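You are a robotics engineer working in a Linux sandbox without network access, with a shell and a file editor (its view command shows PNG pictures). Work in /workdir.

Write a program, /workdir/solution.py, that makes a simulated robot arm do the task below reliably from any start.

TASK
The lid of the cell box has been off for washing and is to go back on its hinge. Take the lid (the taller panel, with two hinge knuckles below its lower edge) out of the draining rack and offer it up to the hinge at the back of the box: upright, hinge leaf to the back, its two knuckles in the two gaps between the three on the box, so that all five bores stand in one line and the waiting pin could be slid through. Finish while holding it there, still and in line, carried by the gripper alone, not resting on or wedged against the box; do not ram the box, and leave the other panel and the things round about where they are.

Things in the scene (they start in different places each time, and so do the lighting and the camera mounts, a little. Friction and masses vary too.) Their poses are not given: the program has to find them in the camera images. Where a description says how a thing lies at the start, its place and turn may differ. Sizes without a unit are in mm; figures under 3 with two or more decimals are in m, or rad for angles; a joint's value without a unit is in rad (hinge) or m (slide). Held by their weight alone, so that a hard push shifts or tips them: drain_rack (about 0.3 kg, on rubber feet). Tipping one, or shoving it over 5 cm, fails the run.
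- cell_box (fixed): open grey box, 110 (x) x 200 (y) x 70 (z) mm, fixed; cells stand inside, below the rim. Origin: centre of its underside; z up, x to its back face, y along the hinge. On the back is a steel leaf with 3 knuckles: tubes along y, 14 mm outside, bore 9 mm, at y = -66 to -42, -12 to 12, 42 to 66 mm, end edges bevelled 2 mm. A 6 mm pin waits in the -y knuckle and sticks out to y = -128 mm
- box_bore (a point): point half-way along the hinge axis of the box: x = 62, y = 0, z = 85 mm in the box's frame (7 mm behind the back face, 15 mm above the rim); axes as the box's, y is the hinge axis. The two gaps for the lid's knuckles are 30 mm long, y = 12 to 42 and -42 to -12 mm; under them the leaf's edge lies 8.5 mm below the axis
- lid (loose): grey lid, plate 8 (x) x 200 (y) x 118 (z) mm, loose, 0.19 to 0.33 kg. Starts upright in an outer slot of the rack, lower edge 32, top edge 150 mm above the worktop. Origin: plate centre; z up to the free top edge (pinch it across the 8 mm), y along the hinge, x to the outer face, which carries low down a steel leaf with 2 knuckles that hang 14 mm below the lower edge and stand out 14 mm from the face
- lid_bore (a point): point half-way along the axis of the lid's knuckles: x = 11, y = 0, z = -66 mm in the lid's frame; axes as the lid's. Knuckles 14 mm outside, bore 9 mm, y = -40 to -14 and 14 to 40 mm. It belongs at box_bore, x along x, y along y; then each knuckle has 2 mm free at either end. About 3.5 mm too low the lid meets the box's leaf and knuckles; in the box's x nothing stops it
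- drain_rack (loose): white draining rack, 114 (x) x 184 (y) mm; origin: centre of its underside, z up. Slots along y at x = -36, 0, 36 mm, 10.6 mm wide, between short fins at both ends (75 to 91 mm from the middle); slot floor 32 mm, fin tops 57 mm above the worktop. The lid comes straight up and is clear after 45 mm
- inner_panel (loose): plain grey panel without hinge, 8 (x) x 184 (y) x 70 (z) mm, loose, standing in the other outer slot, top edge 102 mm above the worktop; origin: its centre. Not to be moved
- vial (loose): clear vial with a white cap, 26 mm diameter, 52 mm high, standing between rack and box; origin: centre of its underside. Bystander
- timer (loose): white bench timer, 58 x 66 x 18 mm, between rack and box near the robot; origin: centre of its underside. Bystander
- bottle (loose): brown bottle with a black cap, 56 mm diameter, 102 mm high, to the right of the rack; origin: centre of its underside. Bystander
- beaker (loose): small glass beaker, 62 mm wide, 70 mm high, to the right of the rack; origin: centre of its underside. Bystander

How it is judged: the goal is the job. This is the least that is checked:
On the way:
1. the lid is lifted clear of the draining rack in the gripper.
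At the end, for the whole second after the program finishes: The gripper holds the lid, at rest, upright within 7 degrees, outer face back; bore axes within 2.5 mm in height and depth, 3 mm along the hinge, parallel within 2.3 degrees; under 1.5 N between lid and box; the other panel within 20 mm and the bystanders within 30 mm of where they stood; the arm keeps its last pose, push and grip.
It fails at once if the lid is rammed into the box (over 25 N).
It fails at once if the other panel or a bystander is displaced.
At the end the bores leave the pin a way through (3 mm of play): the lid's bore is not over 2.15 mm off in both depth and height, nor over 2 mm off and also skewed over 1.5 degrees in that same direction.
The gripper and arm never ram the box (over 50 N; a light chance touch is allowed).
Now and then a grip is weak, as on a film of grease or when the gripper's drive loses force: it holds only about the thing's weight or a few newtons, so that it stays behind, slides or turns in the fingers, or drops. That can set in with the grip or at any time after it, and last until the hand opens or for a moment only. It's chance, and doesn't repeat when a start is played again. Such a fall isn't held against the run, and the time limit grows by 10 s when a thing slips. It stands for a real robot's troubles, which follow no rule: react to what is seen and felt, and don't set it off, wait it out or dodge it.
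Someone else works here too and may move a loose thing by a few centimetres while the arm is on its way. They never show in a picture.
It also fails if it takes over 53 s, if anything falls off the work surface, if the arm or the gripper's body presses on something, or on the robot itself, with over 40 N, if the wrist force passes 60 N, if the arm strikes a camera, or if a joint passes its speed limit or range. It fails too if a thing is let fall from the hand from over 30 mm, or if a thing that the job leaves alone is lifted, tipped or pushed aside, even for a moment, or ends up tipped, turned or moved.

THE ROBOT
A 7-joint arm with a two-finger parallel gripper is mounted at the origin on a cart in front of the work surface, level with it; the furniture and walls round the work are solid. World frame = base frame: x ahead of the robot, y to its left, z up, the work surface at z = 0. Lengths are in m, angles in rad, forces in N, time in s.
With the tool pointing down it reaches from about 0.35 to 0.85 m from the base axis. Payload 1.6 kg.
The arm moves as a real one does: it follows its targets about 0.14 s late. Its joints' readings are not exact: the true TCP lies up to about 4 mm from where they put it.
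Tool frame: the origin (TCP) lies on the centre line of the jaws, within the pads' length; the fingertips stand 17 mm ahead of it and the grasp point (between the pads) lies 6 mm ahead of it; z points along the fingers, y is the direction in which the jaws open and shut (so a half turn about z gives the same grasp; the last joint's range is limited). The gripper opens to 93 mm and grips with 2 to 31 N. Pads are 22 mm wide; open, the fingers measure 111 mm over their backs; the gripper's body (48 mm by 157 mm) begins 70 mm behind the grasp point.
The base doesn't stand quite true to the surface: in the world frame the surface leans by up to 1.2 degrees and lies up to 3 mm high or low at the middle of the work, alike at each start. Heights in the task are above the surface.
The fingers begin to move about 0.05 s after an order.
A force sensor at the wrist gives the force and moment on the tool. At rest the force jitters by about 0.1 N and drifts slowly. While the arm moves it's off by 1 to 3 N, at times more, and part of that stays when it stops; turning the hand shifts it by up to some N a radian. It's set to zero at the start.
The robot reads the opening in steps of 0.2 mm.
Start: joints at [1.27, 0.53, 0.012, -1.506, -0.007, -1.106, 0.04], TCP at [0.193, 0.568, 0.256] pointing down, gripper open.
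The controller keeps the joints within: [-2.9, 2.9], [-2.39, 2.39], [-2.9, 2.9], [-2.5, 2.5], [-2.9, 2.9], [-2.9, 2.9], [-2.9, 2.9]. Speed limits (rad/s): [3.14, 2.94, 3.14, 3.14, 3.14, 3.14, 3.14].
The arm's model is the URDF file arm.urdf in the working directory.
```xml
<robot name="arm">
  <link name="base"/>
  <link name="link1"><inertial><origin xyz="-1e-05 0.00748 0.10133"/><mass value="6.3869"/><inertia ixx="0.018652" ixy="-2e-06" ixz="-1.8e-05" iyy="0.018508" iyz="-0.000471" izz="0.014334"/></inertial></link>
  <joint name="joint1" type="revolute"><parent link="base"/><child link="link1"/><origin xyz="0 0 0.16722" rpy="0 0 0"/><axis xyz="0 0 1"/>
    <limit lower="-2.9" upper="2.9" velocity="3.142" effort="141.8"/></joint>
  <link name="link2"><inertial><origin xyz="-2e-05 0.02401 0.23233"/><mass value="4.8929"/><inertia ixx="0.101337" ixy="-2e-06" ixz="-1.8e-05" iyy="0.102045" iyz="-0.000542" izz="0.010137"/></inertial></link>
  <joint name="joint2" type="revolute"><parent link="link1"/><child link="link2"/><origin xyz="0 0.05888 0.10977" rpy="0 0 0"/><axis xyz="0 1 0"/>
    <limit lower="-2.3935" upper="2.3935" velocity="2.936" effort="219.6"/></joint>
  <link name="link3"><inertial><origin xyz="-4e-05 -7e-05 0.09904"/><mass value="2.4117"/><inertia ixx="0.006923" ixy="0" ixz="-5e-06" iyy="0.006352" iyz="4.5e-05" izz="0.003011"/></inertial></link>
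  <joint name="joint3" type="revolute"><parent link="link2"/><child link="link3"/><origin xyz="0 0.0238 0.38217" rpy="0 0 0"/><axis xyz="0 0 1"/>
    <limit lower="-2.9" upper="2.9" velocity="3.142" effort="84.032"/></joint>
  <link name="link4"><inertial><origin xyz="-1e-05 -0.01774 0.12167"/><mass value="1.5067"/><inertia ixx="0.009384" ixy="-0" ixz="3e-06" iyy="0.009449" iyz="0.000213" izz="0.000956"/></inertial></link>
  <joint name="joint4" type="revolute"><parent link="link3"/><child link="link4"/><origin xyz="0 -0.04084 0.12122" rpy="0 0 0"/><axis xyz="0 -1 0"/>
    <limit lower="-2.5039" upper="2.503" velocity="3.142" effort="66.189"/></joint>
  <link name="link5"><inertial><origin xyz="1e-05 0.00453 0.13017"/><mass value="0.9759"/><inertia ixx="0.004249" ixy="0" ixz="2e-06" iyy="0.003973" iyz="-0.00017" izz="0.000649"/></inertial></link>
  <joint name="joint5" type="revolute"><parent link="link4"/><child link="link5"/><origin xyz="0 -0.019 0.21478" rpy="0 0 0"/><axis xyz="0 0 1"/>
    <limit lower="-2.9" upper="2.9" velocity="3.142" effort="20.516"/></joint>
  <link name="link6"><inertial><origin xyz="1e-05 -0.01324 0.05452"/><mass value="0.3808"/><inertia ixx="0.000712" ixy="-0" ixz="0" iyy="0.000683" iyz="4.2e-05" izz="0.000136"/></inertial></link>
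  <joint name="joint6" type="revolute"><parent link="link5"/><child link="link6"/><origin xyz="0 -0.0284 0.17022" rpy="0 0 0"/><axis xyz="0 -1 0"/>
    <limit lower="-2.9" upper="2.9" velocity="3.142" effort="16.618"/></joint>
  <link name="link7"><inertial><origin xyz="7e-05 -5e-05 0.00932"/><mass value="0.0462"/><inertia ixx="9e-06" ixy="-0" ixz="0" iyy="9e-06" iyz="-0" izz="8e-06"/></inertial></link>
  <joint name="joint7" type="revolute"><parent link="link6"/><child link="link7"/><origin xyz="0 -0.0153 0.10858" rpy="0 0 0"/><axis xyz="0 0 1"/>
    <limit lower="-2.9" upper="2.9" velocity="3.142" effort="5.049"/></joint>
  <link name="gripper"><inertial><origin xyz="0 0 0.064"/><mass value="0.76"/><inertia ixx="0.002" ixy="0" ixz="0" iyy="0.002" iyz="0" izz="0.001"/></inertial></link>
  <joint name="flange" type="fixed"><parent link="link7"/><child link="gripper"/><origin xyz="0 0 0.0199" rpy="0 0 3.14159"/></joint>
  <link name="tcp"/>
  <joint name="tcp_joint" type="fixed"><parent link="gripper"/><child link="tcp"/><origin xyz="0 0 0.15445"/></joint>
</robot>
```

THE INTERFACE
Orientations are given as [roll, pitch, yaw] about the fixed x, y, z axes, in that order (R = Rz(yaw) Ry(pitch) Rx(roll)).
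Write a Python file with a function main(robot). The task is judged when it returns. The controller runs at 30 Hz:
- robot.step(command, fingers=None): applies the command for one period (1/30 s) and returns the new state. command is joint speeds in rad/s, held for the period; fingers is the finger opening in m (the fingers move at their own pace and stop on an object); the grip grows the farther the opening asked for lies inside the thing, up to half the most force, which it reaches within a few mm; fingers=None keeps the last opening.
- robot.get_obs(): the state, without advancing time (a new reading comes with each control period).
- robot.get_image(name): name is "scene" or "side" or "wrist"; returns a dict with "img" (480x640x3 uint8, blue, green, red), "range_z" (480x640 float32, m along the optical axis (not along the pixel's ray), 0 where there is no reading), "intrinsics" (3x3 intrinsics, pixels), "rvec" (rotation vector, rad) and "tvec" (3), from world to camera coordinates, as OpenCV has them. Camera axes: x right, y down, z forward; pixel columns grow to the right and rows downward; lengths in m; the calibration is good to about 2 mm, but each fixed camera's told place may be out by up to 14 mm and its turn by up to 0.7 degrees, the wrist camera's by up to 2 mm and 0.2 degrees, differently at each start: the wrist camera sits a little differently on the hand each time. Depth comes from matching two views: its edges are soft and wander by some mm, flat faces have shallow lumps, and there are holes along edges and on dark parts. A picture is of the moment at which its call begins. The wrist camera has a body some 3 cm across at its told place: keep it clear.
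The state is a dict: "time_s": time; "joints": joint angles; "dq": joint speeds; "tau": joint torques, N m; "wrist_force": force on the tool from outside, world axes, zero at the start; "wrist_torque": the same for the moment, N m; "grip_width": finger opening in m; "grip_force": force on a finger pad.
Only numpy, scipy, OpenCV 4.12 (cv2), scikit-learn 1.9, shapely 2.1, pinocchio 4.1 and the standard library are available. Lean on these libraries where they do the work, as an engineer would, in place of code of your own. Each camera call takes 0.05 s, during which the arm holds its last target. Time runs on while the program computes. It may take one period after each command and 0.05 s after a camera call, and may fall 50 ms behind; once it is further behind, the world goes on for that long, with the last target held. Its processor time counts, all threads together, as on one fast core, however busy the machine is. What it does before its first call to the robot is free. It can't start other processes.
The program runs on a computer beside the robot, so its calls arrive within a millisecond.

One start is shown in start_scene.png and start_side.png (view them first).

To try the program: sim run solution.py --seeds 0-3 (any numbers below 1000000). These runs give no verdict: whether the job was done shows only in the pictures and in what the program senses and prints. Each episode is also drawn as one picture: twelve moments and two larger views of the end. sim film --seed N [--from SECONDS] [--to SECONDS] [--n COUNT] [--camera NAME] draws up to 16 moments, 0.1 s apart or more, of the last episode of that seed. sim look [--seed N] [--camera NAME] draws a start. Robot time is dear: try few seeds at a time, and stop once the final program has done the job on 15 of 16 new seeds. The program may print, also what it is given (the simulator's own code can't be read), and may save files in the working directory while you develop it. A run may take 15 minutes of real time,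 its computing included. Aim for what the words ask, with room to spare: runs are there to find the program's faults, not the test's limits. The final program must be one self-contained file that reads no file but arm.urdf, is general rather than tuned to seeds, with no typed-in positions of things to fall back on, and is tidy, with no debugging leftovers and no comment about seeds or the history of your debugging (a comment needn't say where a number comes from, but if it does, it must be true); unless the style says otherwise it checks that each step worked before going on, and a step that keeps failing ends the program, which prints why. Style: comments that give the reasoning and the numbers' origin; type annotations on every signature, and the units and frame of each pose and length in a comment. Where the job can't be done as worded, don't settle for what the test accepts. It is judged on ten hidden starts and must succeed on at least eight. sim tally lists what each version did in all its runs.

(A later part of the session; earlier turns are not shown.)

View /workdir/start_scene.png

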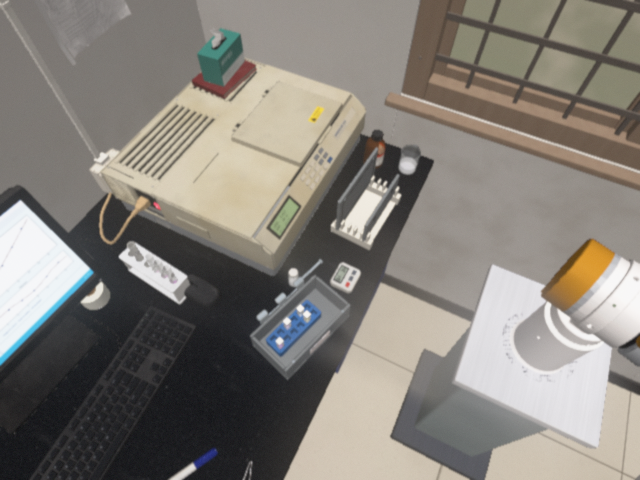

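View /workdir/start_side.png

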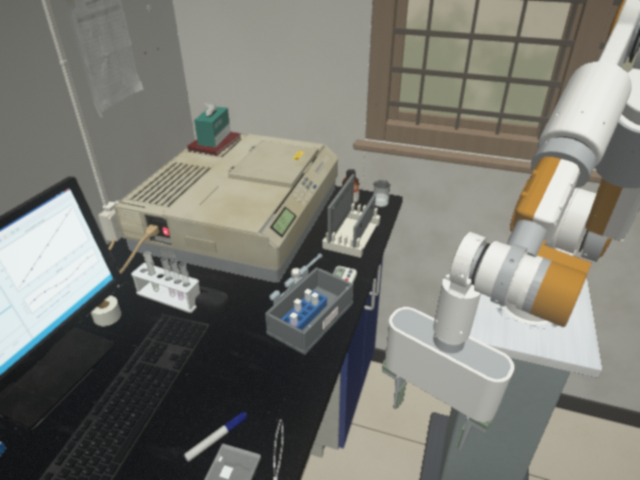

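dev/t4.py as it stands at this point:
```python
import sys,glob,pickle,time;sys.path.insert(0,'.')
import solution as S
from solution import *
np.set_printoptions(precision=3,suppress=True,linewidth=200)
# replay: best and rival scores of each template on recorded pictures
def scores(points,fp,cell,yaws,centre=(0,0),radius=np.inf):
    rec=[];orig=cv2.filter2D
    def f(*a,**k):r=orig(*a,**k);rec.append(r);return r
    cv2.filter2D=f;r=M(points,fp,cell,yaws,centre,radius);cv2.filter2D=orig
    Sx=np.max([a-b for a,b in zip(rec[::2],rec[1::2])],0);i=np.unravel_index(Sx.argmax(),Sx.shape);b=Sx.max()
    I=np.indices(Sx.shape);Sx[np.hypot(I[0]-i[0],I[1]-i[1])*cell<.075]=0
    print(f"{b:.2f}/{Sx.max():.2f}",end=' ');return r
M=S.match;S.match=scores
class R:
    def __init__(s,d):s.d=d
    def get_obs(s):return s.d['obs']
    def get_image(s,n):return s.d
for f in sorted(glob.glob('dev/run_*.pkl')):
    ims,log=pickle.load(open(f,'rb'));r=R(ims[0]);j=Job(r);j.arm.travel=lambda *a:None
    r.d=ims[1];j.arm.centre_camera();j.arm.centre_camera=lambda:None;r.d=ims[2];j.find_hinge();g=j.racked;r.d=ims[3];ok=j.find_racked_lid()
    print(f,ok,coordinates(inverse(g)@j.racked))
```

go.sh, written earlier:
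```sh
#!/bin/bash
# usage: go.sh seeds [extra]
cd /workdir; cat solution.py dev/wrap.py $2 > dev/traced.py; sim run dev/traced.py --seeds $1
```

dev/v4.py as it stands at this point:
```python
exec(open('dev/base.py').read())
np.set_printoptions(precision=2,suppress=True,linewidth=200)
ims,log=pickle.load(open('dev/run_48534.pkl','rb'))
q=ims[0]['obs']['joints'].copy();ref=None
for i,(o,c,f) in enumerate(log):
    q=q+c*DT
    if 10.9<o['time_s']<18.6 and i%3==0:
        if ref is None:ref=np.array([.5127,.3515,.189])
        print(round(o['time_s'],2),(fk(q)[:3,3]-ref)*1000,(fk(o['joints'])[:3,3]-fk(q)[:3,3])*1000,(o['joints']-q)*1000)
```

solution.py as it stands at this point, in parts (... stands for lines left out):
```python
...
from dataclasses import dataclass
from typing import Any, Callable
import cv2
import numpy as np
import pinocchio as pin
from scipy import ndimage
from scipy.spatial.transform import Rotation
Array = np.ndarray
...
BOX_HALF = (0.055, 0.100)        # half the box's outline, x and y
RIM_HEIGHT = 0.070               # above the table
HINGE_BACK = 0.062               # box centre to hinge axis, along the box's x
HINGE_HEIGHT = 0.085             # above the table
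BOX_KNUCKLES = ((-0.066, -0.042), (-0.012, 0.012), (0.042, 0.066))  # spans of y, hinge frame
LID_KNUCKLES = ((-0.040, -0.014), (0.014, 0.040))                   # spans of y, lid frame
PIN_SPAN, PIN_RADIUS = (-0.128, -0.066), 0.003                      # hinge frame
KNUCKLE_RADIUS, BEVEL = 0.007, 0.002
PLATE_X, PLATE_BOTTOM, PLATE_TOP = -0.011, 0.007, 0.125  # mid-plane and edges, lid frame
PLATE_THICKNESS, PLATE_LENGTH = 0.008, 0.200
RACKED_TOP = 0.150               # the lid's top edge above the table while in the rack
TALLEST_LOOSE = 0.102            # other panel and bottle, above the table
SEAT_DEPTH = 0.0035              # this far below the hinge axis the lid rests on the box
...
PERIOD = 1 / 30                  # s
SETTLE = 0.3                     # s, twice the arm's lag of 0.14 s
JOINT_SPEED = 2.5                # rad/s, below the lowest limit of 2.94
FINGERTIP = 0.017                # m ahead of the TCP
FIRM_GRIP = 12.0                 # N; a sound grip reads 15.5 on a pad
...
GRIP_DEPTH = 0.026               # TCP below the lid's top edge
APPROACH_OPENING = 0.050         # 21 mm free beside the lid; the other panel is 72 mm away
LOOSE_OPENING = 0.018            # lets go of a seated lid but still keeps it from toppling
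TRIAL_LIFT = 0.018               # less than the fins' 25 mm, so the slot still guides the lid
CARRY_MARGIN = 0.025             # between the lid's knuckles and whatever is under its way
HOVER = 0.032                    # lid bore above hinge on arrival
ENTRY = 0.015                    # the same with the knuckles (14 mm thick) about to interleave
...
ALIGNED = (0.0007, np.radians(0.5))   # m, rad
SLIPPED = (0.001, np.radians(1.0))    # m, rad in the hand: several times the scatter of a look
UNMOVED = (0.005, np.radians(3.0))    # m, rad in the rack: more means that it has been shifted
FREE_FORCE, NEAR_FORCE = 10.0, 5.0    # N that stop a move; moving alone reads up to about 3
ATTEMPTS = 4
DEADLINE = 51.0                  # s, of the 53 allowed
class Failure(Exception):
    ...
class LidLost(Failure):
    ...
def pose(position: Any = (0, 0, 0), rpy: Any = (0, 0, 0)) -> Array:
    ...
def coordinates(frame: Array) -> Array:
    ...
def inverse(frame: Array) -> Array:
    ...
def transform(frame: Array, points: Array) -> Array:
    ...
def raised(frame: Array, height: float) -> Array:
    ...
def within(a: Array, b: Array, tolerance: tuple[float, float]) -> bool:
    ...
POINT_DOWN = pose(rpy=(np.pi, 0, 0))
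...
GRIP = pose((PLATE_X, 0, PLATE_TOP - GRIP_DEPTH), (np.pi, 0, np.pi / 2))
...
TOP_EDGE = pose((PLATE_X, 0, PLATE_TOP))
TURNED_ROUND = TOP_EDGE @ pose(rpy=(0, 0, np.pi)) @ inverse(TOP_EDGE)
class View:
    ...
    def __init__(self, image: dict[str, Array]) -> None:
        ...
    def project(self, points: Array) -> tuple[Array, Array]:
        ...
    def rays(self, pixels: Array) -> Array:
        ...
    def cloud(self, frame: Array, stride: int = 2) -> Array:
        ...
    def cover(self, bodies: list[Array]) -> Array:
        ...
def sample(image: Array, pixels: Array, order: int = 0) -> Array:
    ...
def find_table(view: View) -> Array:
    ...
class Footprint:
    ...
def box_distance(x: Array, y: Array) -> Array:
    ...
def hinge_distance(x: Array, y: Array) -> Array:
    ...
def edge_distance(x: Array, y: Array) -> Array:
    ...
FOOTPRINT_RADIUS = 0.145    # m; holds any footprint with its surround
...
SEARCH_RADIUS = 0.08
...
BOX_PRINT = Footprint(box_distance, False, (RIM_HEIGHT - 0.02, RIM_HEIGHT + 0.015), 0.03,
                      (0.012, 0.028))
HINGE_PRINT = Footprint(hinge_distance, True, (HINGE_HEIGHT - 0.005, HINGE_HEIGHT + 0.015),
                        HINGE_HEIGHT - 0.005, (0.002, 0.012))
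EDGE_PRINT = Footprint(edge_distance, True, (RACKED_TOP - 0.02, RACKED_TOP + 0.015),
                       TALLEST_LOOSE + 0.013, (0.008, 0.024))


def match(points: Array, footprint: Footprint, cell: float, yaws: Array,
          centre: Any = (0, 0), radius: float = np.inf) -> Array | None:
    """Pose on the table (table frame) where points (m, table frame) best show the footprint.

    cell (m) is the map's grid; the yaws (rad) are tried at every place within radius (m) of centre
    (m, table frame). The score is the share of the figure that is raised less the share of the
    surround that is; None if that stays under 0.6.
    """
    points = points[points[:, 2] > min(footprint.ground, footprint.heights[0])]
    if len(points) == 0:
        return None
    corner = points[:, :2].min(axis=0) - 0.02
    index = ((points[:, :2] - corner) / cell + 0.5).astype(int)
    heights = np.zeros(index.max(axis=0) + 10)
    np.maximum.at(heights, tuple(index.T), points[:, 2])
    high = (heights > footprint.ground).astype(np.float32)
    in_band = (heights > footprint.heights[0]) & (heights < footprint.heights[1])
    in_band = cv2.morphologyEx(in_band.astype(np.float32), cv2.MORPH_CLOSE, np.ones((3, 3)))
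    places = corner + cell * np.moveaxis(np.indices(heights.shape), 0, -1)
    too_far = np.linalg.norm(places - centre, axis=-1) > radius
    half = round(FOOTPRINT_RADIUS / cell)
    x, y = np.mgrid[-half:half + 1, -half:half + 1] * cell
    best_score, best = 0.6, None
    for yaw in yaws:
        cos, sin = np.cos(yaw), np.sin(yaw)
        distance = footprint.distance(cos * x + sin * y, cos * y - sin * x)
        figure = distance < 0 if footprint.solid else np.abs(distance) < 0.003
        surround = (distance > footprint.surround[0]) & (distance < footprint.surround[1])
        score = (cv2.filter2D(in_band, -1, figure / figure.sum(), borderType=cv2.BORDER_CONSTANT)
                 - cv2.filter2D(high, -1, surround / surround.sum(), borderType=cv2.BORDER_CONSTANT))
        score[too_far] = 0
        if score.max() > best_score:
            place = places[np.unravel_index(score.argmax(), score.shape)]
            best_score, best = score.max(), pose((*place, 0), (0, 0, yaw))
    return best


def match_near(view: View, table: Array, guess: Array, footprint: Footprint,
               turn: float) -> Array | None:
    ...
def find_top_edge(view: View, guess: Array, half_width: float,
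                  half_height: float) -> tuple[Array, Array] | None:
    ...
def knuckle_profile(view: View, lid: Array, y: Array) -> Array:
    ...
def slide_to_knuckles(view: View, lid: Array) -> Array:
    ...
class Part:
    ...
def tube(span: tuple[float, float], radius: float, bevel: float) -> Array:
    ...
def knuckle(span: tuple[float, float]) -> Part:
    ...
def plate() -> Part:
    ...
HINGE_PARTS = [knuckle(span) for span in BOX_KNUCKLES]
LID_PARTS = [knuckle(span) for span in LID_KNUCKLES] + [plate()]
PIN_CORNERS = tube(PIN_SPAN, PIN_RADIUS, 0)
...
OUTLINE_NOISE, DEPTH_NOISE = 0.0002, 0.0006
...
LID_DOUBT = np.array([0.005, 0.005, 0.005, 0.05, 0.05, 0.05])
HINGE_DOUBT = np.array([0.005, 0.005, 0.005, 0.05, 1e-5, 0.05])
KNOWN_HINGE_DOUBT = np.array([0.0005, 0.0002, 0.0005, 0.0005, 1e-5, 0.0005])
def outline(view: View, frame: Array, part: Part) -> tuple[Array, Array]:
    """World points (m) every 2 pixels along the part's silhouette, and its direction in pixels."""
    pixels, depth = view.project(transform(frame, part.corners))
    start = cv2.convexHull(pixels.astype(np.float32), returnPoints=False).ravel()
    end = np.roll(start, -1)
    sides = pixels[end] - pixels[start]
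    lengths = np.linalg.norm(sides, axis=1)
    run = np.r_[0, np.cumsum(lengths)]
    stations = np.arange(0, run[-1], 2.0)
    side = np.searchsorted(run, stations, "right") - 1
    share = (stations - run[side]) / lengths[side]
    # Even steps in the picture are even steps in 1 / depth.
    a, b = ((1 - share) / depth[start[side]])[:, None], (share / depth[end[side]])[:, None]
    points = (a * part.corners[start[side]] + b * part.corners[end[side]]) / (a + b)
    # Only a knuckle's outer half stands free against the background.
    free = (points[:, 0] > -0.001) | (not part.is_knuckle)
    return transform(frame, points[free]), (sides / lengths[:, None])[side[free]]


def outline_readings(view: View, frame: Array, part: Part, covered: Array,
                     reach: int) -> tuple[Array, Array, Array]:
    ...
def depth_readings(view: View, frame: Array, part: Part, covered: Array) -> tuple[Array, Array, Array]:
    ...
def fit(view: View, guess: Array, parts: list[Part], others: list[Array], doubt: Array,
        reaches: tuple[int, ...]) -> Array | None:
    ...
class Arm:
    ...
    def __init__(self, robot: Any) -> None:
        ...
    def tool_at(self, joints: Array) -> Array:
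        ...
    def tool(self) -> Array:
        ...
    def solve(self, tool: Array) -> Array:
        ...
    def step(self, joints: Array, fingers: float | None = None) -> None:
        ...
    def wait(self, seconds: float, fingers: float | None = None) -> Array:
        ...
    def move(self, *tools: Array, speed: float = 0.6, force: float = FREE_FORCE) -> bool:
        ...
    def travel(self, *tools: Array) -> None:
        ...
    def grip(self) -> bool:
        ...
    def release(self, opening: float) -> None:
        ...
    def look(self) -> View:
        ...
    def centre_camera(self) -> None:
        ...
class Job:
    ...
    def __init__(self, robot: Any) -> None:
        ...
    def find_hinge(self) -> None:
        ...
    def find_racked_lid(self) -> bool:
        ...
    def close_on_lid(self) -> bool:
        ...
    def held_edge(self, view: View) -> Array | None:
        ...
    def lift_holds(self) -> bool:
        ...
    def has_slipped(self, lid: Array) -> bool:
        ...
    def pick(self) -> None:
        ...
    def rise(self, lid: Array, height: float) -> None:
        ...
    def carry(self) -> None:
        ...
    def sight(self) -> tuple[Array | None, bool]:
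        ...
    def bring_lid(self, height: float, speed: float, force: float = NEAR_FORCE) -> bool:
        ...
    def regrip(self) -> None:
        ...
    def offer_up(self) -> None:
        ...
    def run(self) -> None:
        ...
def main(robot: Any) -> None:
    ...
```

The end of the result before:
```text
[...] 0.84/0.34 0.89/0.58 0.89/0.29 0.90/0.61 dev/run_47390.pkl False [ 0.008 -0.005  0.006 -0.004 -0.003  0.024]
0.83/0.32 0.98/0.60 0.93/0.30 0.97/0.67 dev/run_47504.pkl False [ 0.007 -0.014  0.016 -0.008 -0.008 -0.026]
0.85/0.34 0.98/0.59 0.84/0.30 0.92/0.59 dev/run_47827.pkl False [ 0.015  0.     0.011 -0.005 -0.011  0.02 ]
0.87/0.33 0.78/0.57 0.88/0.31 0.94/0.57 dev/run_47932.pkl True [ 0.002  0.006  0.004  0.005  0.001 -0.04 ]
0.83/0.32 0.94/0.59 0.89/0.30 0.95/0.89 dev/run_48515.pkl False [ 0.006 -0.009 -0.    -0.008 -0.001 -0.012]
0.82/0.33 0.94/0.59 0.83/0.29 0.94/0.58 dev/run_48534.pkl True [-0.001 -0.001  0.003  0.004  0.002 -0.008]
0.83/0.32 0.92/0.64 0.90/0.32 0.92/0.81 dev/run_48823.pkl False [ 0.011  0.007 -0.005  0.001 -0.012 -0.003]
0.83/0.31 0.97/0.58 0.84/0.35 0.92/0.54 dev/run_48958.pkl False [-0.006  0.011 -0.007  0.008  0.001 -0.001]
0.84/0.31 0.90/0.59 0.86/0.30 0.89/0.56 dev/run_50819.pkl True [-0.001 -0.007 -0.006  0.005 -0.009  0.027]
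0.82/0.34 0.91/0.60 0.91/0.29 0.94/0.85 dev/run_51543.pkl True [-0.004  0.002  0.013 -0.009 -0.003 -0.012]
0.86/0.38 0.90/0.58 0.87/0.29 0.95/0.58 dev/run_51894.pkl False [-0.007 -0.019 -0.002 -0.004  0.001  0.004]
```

```bash
cd /workdir; python3 - <<'E'
s=open('solution.py').read()
def rep(a,b):
    global s
    assert s.count(a)==1,(a,s.count(a));s=s.replace(a,b)
rep('''        score = (cv2.filter2D(in_band, -1, figure / figure.sum(), borderType=cv2.BORDER_CONSTANT)
                 - cv2.filter2D(high, -1, surround / surround.sum(), borderType=cv2.BORDER_CONSTANT))
''','''        score = share(in_band, figure) - 2 * share(high, surround)
''')
rep('''def match(points''','''def share(marks: Array, mask: Array) -> Array:
    """For the mask centred on each cell of a map of 0 and 1, the mean of the map under it."""
    return cv2.filter2D(marks, -1, mask / mask.sum(), borderType=cv2.BORDER_CONSTANT)


def match(points''')
rep('''The score is the share of the figure that is raised less the share of the
    surround that is; None if that stays under 0.6.''','''The score is the share of the figure that is raised less twice the share of
    the surround that is, so that the brink of a large thing scores little; None if under 0.5.''')
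rep("best_score, best = 0.6, None","best_score, best = 0.5, None")
rep('''    share = (stations - run[side]) / lengths[side]''','''    fraction = (stations - run[side]) / lengths[side]''')
rep("((1 - share) / depth[start[side]])[:, None], (share / depth[end[side]])[:, None]","((1 - fraction) / depth[start[side]])[:, None], (fraction / depth[end[side]])[:, None]")
open('solution.py','w').write(s)
E
sed -i 's/\[a-b for/[a-2*b for/' dev/t4.py; python3 dev/t4.py
cat > dev/slip.py <<'E'
# emulated weak grips: the finger order is overridden so that the pads barely press
_ST={'t0':None,'done':False,'mode':None}
def _HOOK(s,f):
    if not s.log:return f
    o=s.log[-1][0];t=o['time_s']
    if _ST['mode'] is None:_ST['mode']=MODES.get(int(abs(s.ims[0]['tvec'][0])*1e5),(99,99,0));print('mode',_ST['mode'])
    delay,dur,w=_ST['mode']
    if _ST['t0'] is None and o['grip_force']>1:_ST['t0']=t
    if _ST['t0'] is None or _ST['done']:return f
    if f>0.01 and t>_ST['t0']+delay:_ST['done']=True;return f
    if delay<=t-_ST['t0']<delay+dur:return w
    return f
MODES={46907:(0,99,.00795),51543:(2.0,.1,.0085),47504:(4.0,99,.00795),48534:(2.0,99,.0077)}
E
dev/go.sh 0-3 dev/slip.py | cut -c1-190
```

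```text
0.69/0.26 0.98/0.59 0.95/0.28 0.98/0.61 dev/run_46907.pkl False [ 0.015  0.001  0.    -0.012 -0.009  0.039]
0.67/0.24 0.91/0.60 0.89/0.26 0.95/0.55 dev/run_47127.pkl False [ 0.013  0.001  0.002  0.003 -0.015  0.012]
0.76/0.23 0.92/0.55 0.87/0.27 0.92/0.53 dev/run_47305.pkl False [ 0.005  0.008  0.006  0.004 -0.     0.024]
0.73/0.27 0.89/0.55 0.86/0.26 0.87/0.52 dev/run_47390.pkl False [ 0.008 -0.005  0.006 -0.004 -0.003  0.024]
0.75/0.23 0.96/0.57 0.92/0.26 0.96/0.59 dev/run_47504.pkl False [ 0.007 -0.014  0.016 -0.008 -0.008 -0.026]
0.74/0.26 0.97/0.56 0.78/0.27 0.88/0.58 dev/run_47827.pkl False [ 0.015  0.     0.011 -0.005 -0.011  0.02 ]
0.76/0.23 0.77/0.53 0.80/0.28 0.90/0.51 dev/run_47932.pkl True [ 0.002  0.006  0.004  0.005  0.001 -0.04 ]
0.73/0.23 0.94/0.55 0.87/0.26 0.92/0.86 dev/run_48515.pkl False [ 0.006 -0.009 -0.    -0.008 -0.001 -0.012]
0.72/0.25 0.93/0.56 0.77/0.26 0.91/0.51 dev/run_48534.pkl True [-0.001 -0.001  0.003  0.004  0.002 -0.008]
0.72/0.24 0.92/0.62 0.86/0.29 0.88/0.62 dev/run_48823.pkl False [ 0.011  0.007 -0.005  0.001 -0.012 -0.003]
0.73/0.26 0.94/0.55 0.80/0.30 0.89/0.49 dev/run_48958.pkl False [-0.006  0.011 -0.007  0.008  0.001 -0.001]
0.75/0.27 0.87/0.52 0.80/0.26 0.85/0.49 dev/run_50819.pkl True [-0.001 -0.007 -0.006  0.005 -0.009  0.027]
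0.76/0.24 0.90/0.58 0.87/0.26 0.91/0.71 dev/run_51543.pkl True [-0.004  0.002  0.013 -0.009 -0.003 -0.012]
0.78/0.26 0.88/0.52 0.84/0.26 0.94/0.55 dev/run_51894.pkl False [-0.007 -0.019 -0.002 -0.004  0.001  0.004]
seed 0: ran (22.07 s, 0.63 s of it while the program computed)
  peaks (forces smoothed over 0.04 s; joint_speed as a share of its limit): {'wrist_N': 10.67, 'joint_speed': 0.46}
  printed:
    mode (0, 99, 0.00795)
    2.15 find_hinge [581.27 351.74  88.15   0.23   1.03 -16.09] shift -0.19 F[-0.29  0.34 -0.44] g0.0
    4.53 find_racked_lid False [556.66 -88.6   27.49   0.23   0.85   8.24] F[-0.77  0.26 -0.35] g0.0
    5.23 find_racked_lid True [557.12 -88.92  27.55   0.22   0.85   8.29] F[-0.77 -0.19  0.14] g0.0
    8.06 close_on_lid True [556.73 -88.99  27.67   0.23   0.85   8.13] F[-0.56  0.05  0.28] g2.1
    the grip does not hold the lid; gripping again
    9.91 lift_holds False F[-1.13 -0.31 -1.05] g2.5
    11.91 find_racked_lid True [557.86 -88.13  27.5    0.24   0.85   8.42] F[-0.76 -0.05  0.19] g0.0
    14.75 close_on_lid True [557.51 -88.24  27.6    0.23   0.85   8.28] F[-0.99 -0.39  0.79] g15.5
    15.48 lift_holds True F[-1.25  0.05 -2.7 ] g15.5
    18.23 carry None F[-0.28 -0.28 -2.75] g15.5
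    18.33 sight off [ 0.48 -1.47 33.04 -0.04  0.09  0.08] slip False hand [-0.55 -1.1  -0.82 -0.05  0.23  0.12] hinge [581.16 351.77  88.18   0.23   1.03 -16.09] F[ 0.01 -0.15 -2.72] g15.5
    19.08 sight off [-0.01 -0.18 14.89  0.11  0.04 -0.03] slip False hand [-0.55 -1.15 -0.87  0.08  0.27  0.09] hinge [581.17 351.69  88.12   0.22   1.03 -16.09] F[-0.19  0.04 -2.81] g15.5
    20.13 sight off [ 0.29  0.25  0.35 -0.01 -0.01  0.02] slip False hand [-0.55 -1.02 -0.96  0.05  0.3   0.11] hinge [581.12 351.63  88.13   0.23   1.03 -16.09] F[-0.23  0.2  -2.57] g15.5
    20.45 sight off [ 0.23  0.24  0.39 -0.16  0.    0.03] slip False hand [-0.55 -1.   -0.83 -0.08  0.31  0.12] hinge [581.12 351.6   88.17   0.24   1.03 -16.09] F[-0.09  0.19 -2.61] g15.5
    holding the lid in line; off by [0.23 0.24 0.39] mm and [-0.16  0.    0.03] degrees in the hinge frame
    tag 46907
seed 1: ran (15.39 s, 0.94 s of it while the program computed)
  peaks (forces smoothed over 0.04 s; joint_speed as a share of its limit): {'wrist_N': 4.25, 'joint_speed': 0.55}
  printed:
    mode (2.0, 0.1, 0.0085)
    2.24 find_hinge [605.33 375.72  87.86   0.58   0.65  15.97] shift 1.81 F[ 0.64  0.56 -0.07] g0.0
    4.79 find_racked_lid True [ 485.74 -138.18   28.66    0.13    0.75    5.38] F[0.25 0.54 0.12] g0.0
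    7.43 close_on_lid True [ 484.9  -138.39   28.75    0.07    0.75    5.38] F[0.64 0.78 0.76] g15.5
    8.17 lift_holds True F[ 0.38  0.41 -2.97] g15.5
    the lid dropped out of the fingers; looking for it in the rack
    11.75 find_racked_lid False [ 484.9  -138.39   28.75    0.07    0.75    5.38] F[ 0.47  0.58 -0.02] g0.0
    12.46 find_racked_lid False [ 484.9  -138.39   28.75    0.07    0.75    5.38] F[ 0.23  0.23 -0.05] g0.0
    13.17 find_racked_lid False [ 484.9  -138.39   28.75    0.07    0.75    5.38] F[0.27 0.66 0.21] g0.0
    13.90 find_racked_lid False [ 484.9  -138.39   28.75    0.07    0.75    5.38] F[0.37 0.54 0.07] g0.0
    stopped: the lid is not to be seen standing in the rack
    tag 51543
seed 2: ran (19.35 s, 0.72 s of it while the program computed)
  peaks (forces smoothed over 0.04 s; joint_speed as a share of its limit): {'wrist_N': 4.33, 'joint_speed': 0.34}
  printed:
    mode (4.0, 99, 0.00795)
    2.33 find_hinge [647.07 316.03  86.52   0.3    0.74 -13.61] shift 0.07 F[-0.15 -0.14 -0.  ] g0.0
    4.60 find_racked_lid False [555.34  12.34  27.35   0.23   0.71  -7.52] F[0.18 0.12 0.15] g0.0
    5.37 find_racked_lid True [555.59  12.7   27.41   0.2    0.71  -7.58] F[-0.15  0.12 -0.23] g0.0
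    8.17 close_on_lid True [554.83  12.64  27.34   0.13   0.71  -7.61] F[ 0.15 -0.09  0.32] g15.5
    8.90 lift_holds True F[ 0.19  0.13 -3.22] g15.5
    11.52 carry None F[ 0.1  -0.14 -3.03] g15.5
    11.62 sight off [ 1.   -2.17 33.24  0.13 -0.08  0.08] slip False hand [-0.4  -2.06 -0.86  0.01  0.1   0.05] hinge [647.14 316.07  86.48   0.29   0.74 -13.61] F[ 0.02  0.02 -3.1 ] g15.5
    12.37 sight off [ 0.17 -0.15 14.73 -0.13 -0.07  0.01] slip False hand [-0.25 -2.07 -0.85 -0.09  0.02  0.05] hinge [647.06 316.03  86.6    0.29   0.74 -13.62] F[-0.12  0.05 -3.02] g1.8
    the lid slips in the fingers; resting it on the hinge to grip it again
    16.37 regrip None F[ 0.02 -0.17 -2.98] g15.5
    16.37 sight off [-0.2  -0.08 15.68 -0.   -0.01 -0.04] slip False hand [-0.26 -0.1  -1.08 -0.07  0.04  0.05] hinge [647.03 316.02  86.54   0.3    0.74 -13.62] F[ 0.02 -0.17 -2.98] g15.5
    17.42 sight off [ 0.25  0.45  0.48  0.17 -0.05  0.09] slip False hand [-0.27  0.03 -1.1   0.07  0.02  0.15] hinge [646.93 315.85  86.52   0.29   0.74 -13.62] F[-0.05  0.09 -2.9 ] g15.5
    17.73 sight off [ 0.16  0.37  0.59  0.07 -0.05  0.09] slip False hand [-0.27  0.05 -1.02 -0.02  0.02  0.14] hinge [646.95 315.88  86.42   0.3    0.74 -13.62] F[-0.06 -0.07 -2.9 ] g15.5
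    holding the lid in line; off by [0.16 0.37 0.59] mm and [ 0.07 -0.05  0.09] degrees in the hinge frame
    tag 47504
seed 3: ran (22.87 s, 0.49 s of it while the program computed)
  peaks (forces smoothed over 0.04 s; joint_speed as a share of its limit): {'wrist_N': 4.53, 'joint_speed': 0.44}
  printed:
    mode (2.0, 99, 0.0077)
    2.12 find_hinge [523.74 352.28  90.36   0.48   0.86   3.27] shift 0.34 F[-0.28 -0.17 -0.25] g0.0
    4.75 find_racked_lid True [ 527.4  -192.5    29.01   -0.12    0.96  -14.52] F[-0.01 -0.02 -0.07] g0.0
    7.53 close_on_lid True [ 526.84 -192.38   28.63   -0.14    0.96  -14.42] F[-0.24 -0.09  0.69] g15.5
    8.26 lift_holds True F[-0.64  0.15 -3.24] g15.5
    11.11 carry None F[-0.3  -0.07 -3.25] g10.8
    11.21 sight off [ 0.17 -1.63 32.39  0.06  0.03  0.06] slip False hand [-0.49 -1.16 -0.93  0.09  0.15  0.05] hinge [523.75 352.27  90.53   0.49   0.86   3.27] F[-0.01  0.1  -3.25] g10.8
    11.93 sight off [-0.05 -0.2  15.11 -0.1   0.05  0.02] slip False hand [-0.49 -1.14 -0.85  0.02  0.18  0.07] hinge [523.73 352.34  90.31   0.49   0.86   3.27] F[-0.07  0.03 -3.32] g10.8
    the lid slips in the fingers; resting it on the hinge to grip it again
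    15.99 regrip None F[-0.05 -0.03 -3.56] g15.5
    15.99 sight off [-0.2   0.68 13.75  0.18 -0.02  0.11] slip True hand [-0.28  0.67 -2.84  0.16  0.02  0.08] hinge [523.76 352.25  90.34   0.5    0.86   3.28] F[-0.05 -0.03 -3.56] g15.5
    the lid slips in the fingers; resting it on the hinge to grip it again
    19.89 regrip None F[-0.07 -0.16 -3.31] g15.5
    19.89 sight off [-0.32 -0.18 15.6  -0.05  0.08  0.14] slip False hand [-0.43 -0.18 -0.92 -0.11  0.12  0.11] hinge [523.76 352.25  90.43   0.5    0.86   3.28] F[-0.07 -0.16 -3.31] g15.5
    20.94 sight off [ 0.39  0.12  0.51  0.17 -0.03  0.03] slip False hand [-0.43 -0.11 -0.88  0.03  0.13  0.16] hinge [523.71 352.14  90.41   0.5    0.86   3.28] F[-0.27  0.18 -3.27] g15.5
    21.26 sight off [ 0.26  0.14  0.26  0.18 -0.02  0.01] slip False hand [-0.43 -0.09 -0.98  0.03  0.12  0.14] hinge [523.72 352.13  90.48   0.49   0.86   3.29] F[-0.23  0.12 -3.17] g15.5
    holding the lid in line; off by [0.26 0.14 0.26] mm and [ 0.18 -0.02  0.01] degrees in the hinge frame
    tag 48534
seed 0 drawn, picture: /workdir/pics/film_25_0.png
seed 1 drawn, picture: /workdir/pics/film_25_1.png
seed 2 drawn, picture: /workdir/pics/film_25_2.png
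seed 3 drawn, picture: /workdir/pics/film_25_3.png
4 run
```

View /workdir/pics/film_25_1.png

```bash
cd /workdir; cat > dev/v5.py <<'E'
exec(open('dev/base.py').read())
import sys
np.set_printoptions(precision=2,suppress=True,linewidth=200)
ims,log=pickle.load(open(f'dev/run_{sys.argv[1]}.pkl','rb'))
for o,c,f in log[::int(sys.argv[4]) if len(sys.argv)>4 else 1]:
    if float(sys.argv[2])<o['time_s']<float(sys.argv[3]):print(round(o['time_s'],2),fk(o['joints'])[:3,3]*1000,o['wrist_force'],o['wrist_torque']*100,round(o['grip_force'],1),round(o['grip_width']*1000,1),f)
E
python3 dev/v5.py 46907 8 10 2; echo;python3 dev/v5.py 48534 12 16.1 2; echo; python3 dev/v5.py 51543 9.2 9.9
```

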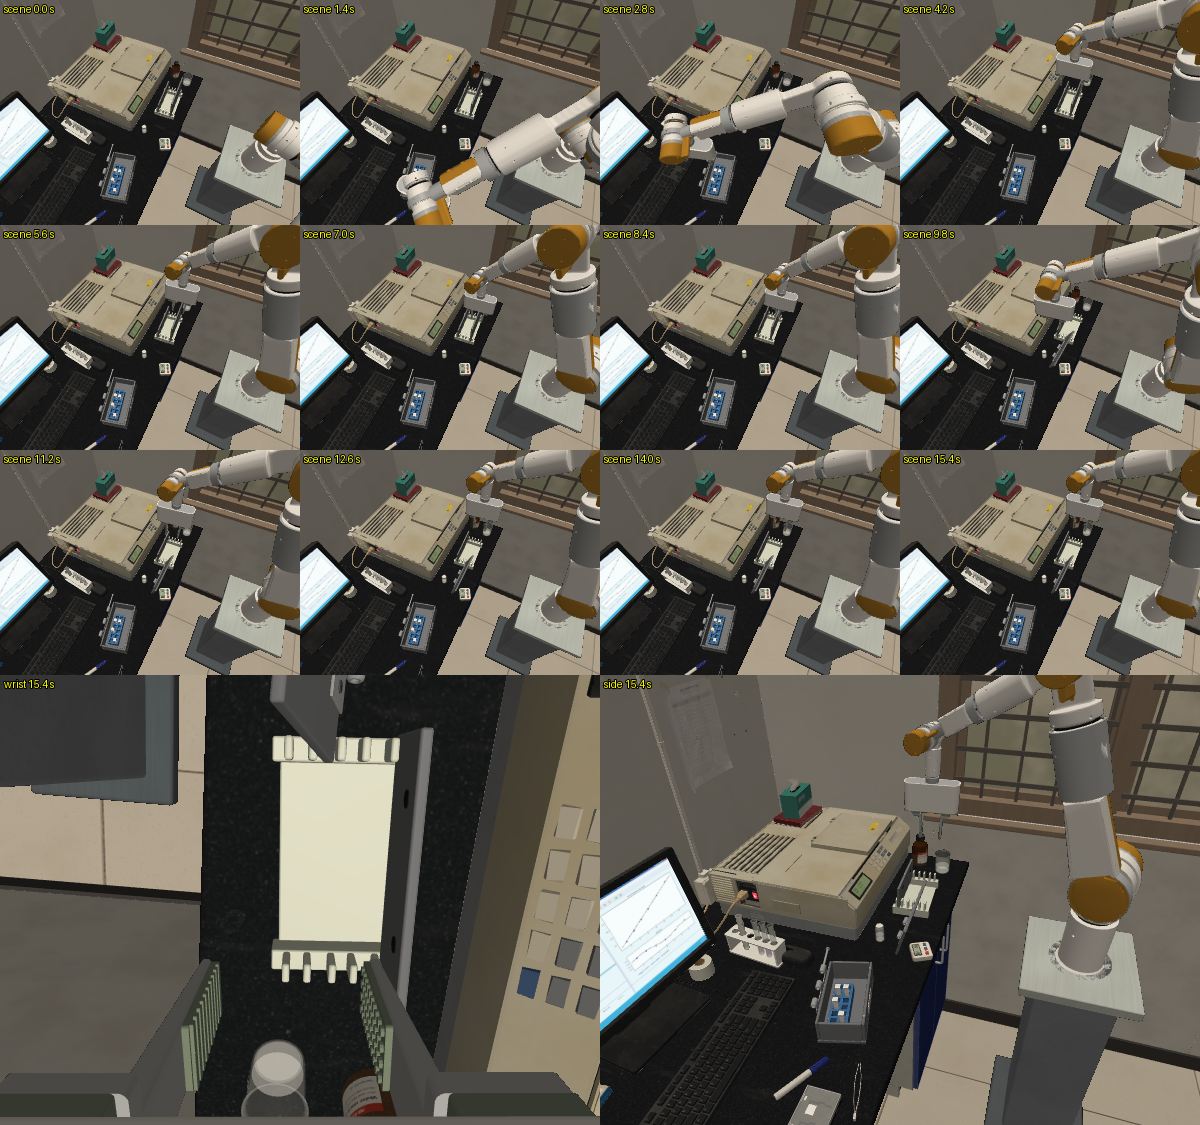

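```text
8.03 [547.94 -90.9  127.66] [-0.58 -0.07  0.61] [ 0.4   1.66 -0.23] 4.2 8.0 0.0
8.09 [547.92 -90.9  127.65] [-0.68  0.16  0.72] [-2.34  3.56 -1.  ] 1.8 8.0 0.0
8.16 [547.91 -90.9  127.65] [-0.63 -0.07  0.76] [-3.37  2.31 -1.45] 1.8 8.0 0.0
8.22 [547.84 -90.9  127.66] [-0.14 -0.53 -0.31] [-11.2   -8.73  -0.47] 1.8 8.0 0.0
8.29 [546.67 -90.74 128.29] [-0.51  0.08 -3.61] [-2.23  1.62 -0.48] 1.8 8.0 0.0
8.36 [546.23 -90.66 131.09] [-0.17 -0.63 -3.73] [  2.24 -22.58  -2.19] 4.0 8.1 0.0
8.43 [546.71 -90.75 136.25] [-0.79 -0.18 -2.18] [ 0.75 -1.61 -2.33] 1.2 8.0 0.0
8.49 [547.69 -90.91 141.75] [-0.77  0.15 -2.76] [-0.76  0.6   0.43] 1.7 8.0 0.0
8.56 [548.54 -91.03 145.56] [-0.58 -0.08 -2.2 ] [-1.21 -0.46 -0.47] 1.8 8.0 0.0
8.62 [548.74 -91.07 146.95] [-0.61 -0.39 -2.67] [-1.36  0.01 -0.06] 1.8 8.0 0.0
8.69 [548.47 -91.04 146.87] [-0.86 -0.01 -2.7 ] [-1.81  1.4   0.17] 1.8 8.0 0.0
8.76 [548.31 -91.01 146.54] [-0.49  0.22 -2.84] [-1.26  1.48 -0.33] 1.8 8.0 0.0
8.88 [548.15 -90.94 146.03] [-0.82 -0.13 -3.17] [-1.13  1.75 -0.6 ] 1.8 8.0 0.0
8.94 [548.12 -90.93 145.93] [-0.64 -0.03 -2.93] [-1.11  1.06  0.31] 1.8 8.0 0.0
9.01 [548.12 -90.92 145.89] [-0.79  0.09 -2.77] [-0.62  1.14  0.37] 1.8 8.0 0.0
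9.07 [548.11 -90.91 145.71] [-1.01 -0.06 -2.64] [-0.97  3.97 -0.24] 1.8 8.0 0.0
9.14 [548.61 -90.97 145.17] [-0.7   0.18 -2.41] [-0.94  1.19  0.91] 1.8 8.0 0.0
9.21 [549.11 -91.03 144.02] [-1.4  -0.55 -2.7 ] [-3.86 11.23 -2.79] 2.5 8.0 0.0
9.28 [549.01 -91.   141.95] [-0.94  0.1  -2.15] [-3.44  7.83 -2.01] 1.9 8.0 0.0
9.34 [548.75 -90.94 139.29] [-0.45  0.23 -2.8 ] [ 0.33  0.67 -0.16] 1.8 8.0 0.0
9.41 [548.48 -90.89 136.46] [-1.06  0.05 -2.21] [-0.9   2.07 -0.02] 1.8 8.0 0.0
9.47 [548.25 -90.84 133.74] [-0.61 -0.14 -2.59] [-1.6   1.37 -0.21] 1.8 8.0 0.0
9.54 [548.13 -90.82 131.44] [-0.59  0.06 -3.05] [ 0.46  2.43 -0.32] 1.8 8.0 0.0
9.61 [548.49 -90.9  130.3 ] [-1.17  0.86  8.9 ] [17.31 25.28 -0.03] 4.3 8.0 0.0
9.68 [548.86 -90.91 130.05] [-1.98  1.67 11.71] [32.91 37.25 -0.15] 6.0 8.1 0.0
9.74 [548.81 -90.92 130.16] [-2.21  1.11  3.01] [18.06 31.04  0.01] 5.1 8.1 0.0
9.81 [548.78 -90.95 130.21] [-1.31 -0.15 -0.94] [-0.38 11.56  0.66] 2.9 8.1 0.0
9.88 [548.69 -90.95 130.21] [-1.14 -0.05 -1.06] [-3.34  9.85  0.34] 2.7 8.0 0.0
9.94 [548.62 -90.96 130.22] [-0.91 -0.16 -1.  ] [-5.07  6.96  1.05] 2.4 8.0 0.05

12.04 [514.75 352.01 205.85] [-0.29  0.05 -3.37] [-0.8  -0.57 -0.02] 10.8 8.0 0.0
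12.11 [514.77 352.03 205.99] [-0.19  0.07 -3.07] [-1.14  0.11  0.14] 10.8 8.0 0.0
12.18 [514.8  352.05 206.03] [-0.05  0.12 -3.08] [-0.75 -0.02  0.28] 10.8 8.0 0.0
12.24 [514.89 352.11 206.03] [-0.22 -0.04 -3.19] [-1.25 -0.05  0.04] 10.8 8.0 0.0
12.31 [515.06 352.23 206.03] [-0.09  0.05 -3.19] [-0.46 -0.48  0.13] 10.8 8.0 0.0
12.38 [515.17 352.32 205.86] [-0.41  0.07 -3.11] [-0.4  -0.39  0.45] 10.8 8.0 0.0
12.44 [515.13 352.29 205.25] [-0.13 -0.08 -3.18] [-0.36 -0.25  0.56] 10.8 8.0 0.0
12.51 [515.02 352.22 204.1 ] [-0.49  0.19 -3.17] [-0.83 -0.13 -0.31] 10.8 8.0 0.0
12.57 [514.92 352.14 202.61] [-0.06  0.13 -3.19] [-0.15 -0.33  0.4 ] 10.8 8.0 0.0
12.64 [514.83 352.08 200.94] [ 0.14 -0.32 -3.18] [-0.49 -0.05  0.1 ] 10.8 8.0 0.0
12.71 [514.77 352.04 199.23] [-0.15  0.34 -3.32] [-0.56 -0.22  0.33] 10.8 8.0 0.0
12.78 [514.73 352.01 197.52] [-0.04 -0.04 -3.27] [-0.91 -0.77 -0.41] 10.8 8.0 0.0
12.84 [514.7  351.99 195.84] [-0.38  0.15 -3.23] [-0.55 -0.56  0.2 ] 10.8 8.0 0.0
12.91 [514.68 351.98 194.22] [ 0.16  0.31 -3.44] [-1.38 -0.3  -0.19] 10.8 8.0 0.0
12.97 [514.65 351.96 192.69] [ 0.08  0.23 -3.38] [-0.71 -1.08  0.1 ] 10.8 8.0 0.0
13.04 [514.61 351.98 191.29] [-0.13  0.02 -3.16] [-0.38 -0.75  0.43] 10.8 8.0 0.0
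13.11 [514.56 352.01 190.07] [-0.27 -0.15 -3.39] [-0.62 -0.77  0.26] 10.8 8.0 0.0
13.18 [514.53 352.02 189.08] [ 0.01  0.08 -3.32] [-0.54 -0.5   0.06] 10.8 8.0 0.0
13.24 [514.51 352.04 188.33] [-0.41 -0.06 -3.37] [-0.74 -0.63 -0.51] 10.8 8.0 0.0
13.31 [514.5  352.05 187.82] [-0.4   0.09 -3.25] [-0.49  0.4   0.64] 10.8 8.0 0.0
13.38 [514.5  352.07 187.53] [-0.04 -0.02 -3.05] [-0.66 -0.3  -0.13] 10.8 8.0 0.0
13.44 [514.51 352.09 187.41] [-0.    0.07 -3.38] [-0.96  0.43 -0.04] 10.8 8.0 0.0
13.51 [514.52 352.11 187.4 ] [-0.17  0.01 -3.24] [-1.07  0.08 -0.08] 10.8 8.0 0.0
13.57 [514.53 352.12 187.39] [-0.37  0.22 -3.28] [-0.93 -0.43 -0.37] 10.8 8.0 0.0
13.64 [514.54 352.12 187.4 ] [ 0.02  0.21 -3.11] [-0.64 -0.65  0.35] 10.8 8.0 0.0
13.71 [514.54 352.13 187.39] [-0.17 -0.07 -3.4 ] [-0.24 -0.54  0.14] 10.8 8.0 0.018
13.78 [514.58 352.15 187.43] [-0.25 -0.05 -0.22] [ 0.45 -0.97  0.16] 0.0 13.3 0.018
13.84 [514.55 352.17 187.42] [-0.42  0.17 -0.59] [0.13 3.42 0.86] 0.1 16.8 0.018
13.91 [514.56 352.16 187.43] [-0.33  0.15 -0.43] [-1.15  3.2   0.62] 0.1 17.8 0.018
13.97 [514.56 352.16 187.43] [-0.55  0.12 -0.55] [-1.1   3.43  0.22] 0.1 17.9 0.018
14.04 [514.56 352.16 187.43] [-0.36 -0.09 -0.45] [-1.86  3.06 -0.35] 0.1 17.9 0.018
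14.11 [514.55 352.16 187.43] [-0.39  0.14 -0.54] [-1.07  2.74  0.33] 0.1 17.9 0.018
14.18 [514.55 352.16 187.43] [-0.35 -0.08 -0.31] [-1.65  3.52 -0.41] 0.1 17.9 0.018
14.24 [514.55 352.16 187.43] [-0.38  0.03 -0.63] [-0.71  2.8   0.95] 0.1 17.9 0.018
14.31 [514.47 352.24 187.39] [-0.33 -0.08 -0.32] [-4.43  3.25  0.08] 0.2 17.9 0.018
14.38 [514.36 352.3  187.25] [-0.55  0.2   0.28] [-1.91  5.51  0.43] 0.2 17.9 0.018
14.44 [514.31 352.13 187.03] [-0.46  0.37  0.04] [ 2.94  5.42 -0.29] 0.2 17.9 0.018
14.51 [514.29 351.84 186.8 ] [-0.55  0.55 -0.09] [ 3.19  5.38 -0.28] 0.2 17.9 0.018
14.57 [514.28 351.58 186.64] [-0.62  0.35  0.03] [ 3.52  5.29 -0.28] 0.2 17.9 0.018
14.64 [514.29 351.39 186.56] [-0.75  0.16 -0.13] [3.75 5.17 0.23] 0.2 17.9 0.018
14.71 [514.28 351.25 186.54] [-1.4   0.33  0.14] [ 1.34 11.09 -0.5 ] 0.2 16.8 0.0
14.78 [514.37 351.13 186.54] [0.49 0.58 1.04] [  5.07 -14.9   -0.16] 15.5 8.0 0.0
14.84 [514.39 351.07 186.54] [-0.49  0.62  0.5 ] [13.51 -7.17  0.21] 15.5 8.0 0.0
14.91 [514.4  351.07 186.54] [-0.18  0.84  0.76] [14.45 -6.77  0.13] 15.5 8.0 0.0
15.03 [514.42 351.03 186.54] [-0.16  0.57  0.28] [  9.55 -10.55   0.47] 10.5 8.0 0.0
15.09 [514.43 351.01 186.53] [0.07 0.64 0.31] [ 9.75 -9.66 -0.24] 10.2 8.0 0.0
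15.16 [514.4  350.98 186.53] [0.21 0.69 0.36] [ 12.35 -15.27  -0.55] 10.2 8.0 0.0
15.22 [514.09 350.67 186.65] [ 0.67  0.45 -1.13] [  7.59 -34.85  -0.68] 10.2 8.0 0.0
15.29 [513.83 350.32 187.81] [ 0.82 -0.17 -1.16] [  2.07 -38.62  -0.11] 10.2 8.0 0.0
15.36 [513.67 350.16 190.23] [-0.04  0.33 -3.38] [ 0.69 -3.62  0.16] 15.5 8.0 0.0
15.43 [513.41 349.98 193.33] [-0.14  0.26 -3.46] [-2.39 -0.34 -0.01] 15.5 8.0 0.0
15.49 [513.77 350.23 197.03] [-0.09 -0.06 -3.28] [-1.88 -1.87 -0.  ] 15.5 8.0 0.0
15.56 [514.22 350.55 200.67] [ 0.14 -0.09 -3.18] [-1.59 -1.32  0.98] 15.5 8.0 0.0
15.62 [514.52 350.79 203.53] [ 0.27  0.23 -2.79] [-0.4  -1.08  0.08] 15.5 8.0 0.0
15.69 [514.67 350.84 205.28] [ 0.14  0.05 -3.08] [-1.62 -0.41  0.18] 15.5 8.0 0.0
15.76 [514.68 350.79 205.97] [ 0.1  -0.11 -3.28] [-1.08 -1.03 -0.35] 15.5 8.0 0.0
15.82 [514.6  350.71 206.04] [ 0.08 -0.21 -3.33] [-1.86 -1.42  0.04] 15.5 8.0 0.0
15.89 [514.55 350.66 206.04] [ 0.1  -0.16 -3.27] [-1.95 -1.3   0.28] 15.5 8.0 0.0
15.96 [514.55 350.65 206.05] [-0.12 -0.06 -3.47] [-1.07 -0.5  -0.71] 15.5 8.0 0.0
16.07 [514.63 350.73 206.13] [-0.11  0.12 -3.65] [-1.5  -0.89  0.04] 15.5 8.0 0.0

9.22 [ 482.96 -117.79  272.15] [ 0.47 -0.79 -2.35] [-13.28   1.27  -0.67] 15.5 8.0 0.0
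9.25 [ 484.51 -110.61  271.91] [ 0.83 -0.61 -2.44] [-13.69  -0.22   0.09] 15.5 8.0 0.0
9.28 [ 486.24 -102.26  271.72] [ 0.57 -0.7  -2.61] [-13.46   2.02  -0.72] 15.5 8.0 0.0
9.32 [488.29 -92.76 271.64] [ 0.09 -0.77 -3.55] [-13.08   2.96  -0.57] 15.5 8.0 0.0
9.35 [490.73 -82.12 271.68] [-0.62 -1.69 -2.94] [-13.77   2.6   -0.2 ] 15.5 8.0 0.0
9.38 [493.55 -70.33 271.85] [-1.67 -0.74 -0.42] [-6.22  3.73 -0.43] 0.0 8.1 0.0
9.42 [496.81 -57.46 272.19] [-0.43  0.16 -0.68] [-6.7   1.55  0.2 ] 0.0 8.3 0.0
9.45 [500.4  -43.51 272.62] [-0.62  0.62 -0.24] [-5.5  -0.35 -0.17] 0.0 8.4 0.0
9.48 [504.17 -28.55 273.01] [-0.12  0.33 -0.6 ] [-5.12 -0.52 -0.77] 0.0 7.3 0.0
9.52 [508.06 -12.67 273.34] [-0.42 -0.29 -0.08] [-4.5  -0.11 -0.39] 0.0 3.7 0.0
9.55 [512.07   4.04 273.6 ] [0.76 0.76 0.63] [-4.62 -0.63 -1.04] 0.0 1.9 0.05
9.58 [516.17  21.16 273.76] [0.41 3.19 1.88] [10.49 -3.39 -0.78] 0.0 2.5 0.05
9.62 [519.82  36.32 273.6 ] [0.22 3.16 0.78] [20.4  -6.86 -0.81] 0.0 7.8 0.05
9.65 [522.35  47.54 273.08] [1.48 2.77 0.02] [22.86 -7.73 -1.09] 0.0 15.4 0.05
9.68 [523.61  54.49 272.38] [1.43 2.48 0.11] [18.21 -6.   -0.23] 0.0 24.3 0.05
9.72 [523.91  57.92 271.75] [ 0.94  1.87 -0.05] [11.73 -4.16  0.65] 0.0 33.9 0.05
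9.75 [523.7   59.04 271.38] [0.44 1.44 0.03] [ 7.81 -2.26 -1.05] 0.0 41.8 0.05
9.78 [523.53  58.83 271.47] [0.49 0.24 0.21] [ 0.25 -2.46 -0.01] 0.0 46.0 0.05
9.82 [523.48  58.16 271.78] [0.68 0.47 0.23] [ 0.41 -1.49 -0.92] 0.0 48.0 0.05
9.85 [523.51  57.32 272.21] [0.24 0.32 0.18] [-1.6  -0.79 -0.57] 0.0 49.0 0.05
9.88 [523.55  56.54 272.64] [0.42 0.21 0.1 ] [-2.09 -1.29 -0.95] 0.0 49.5 0.05
```

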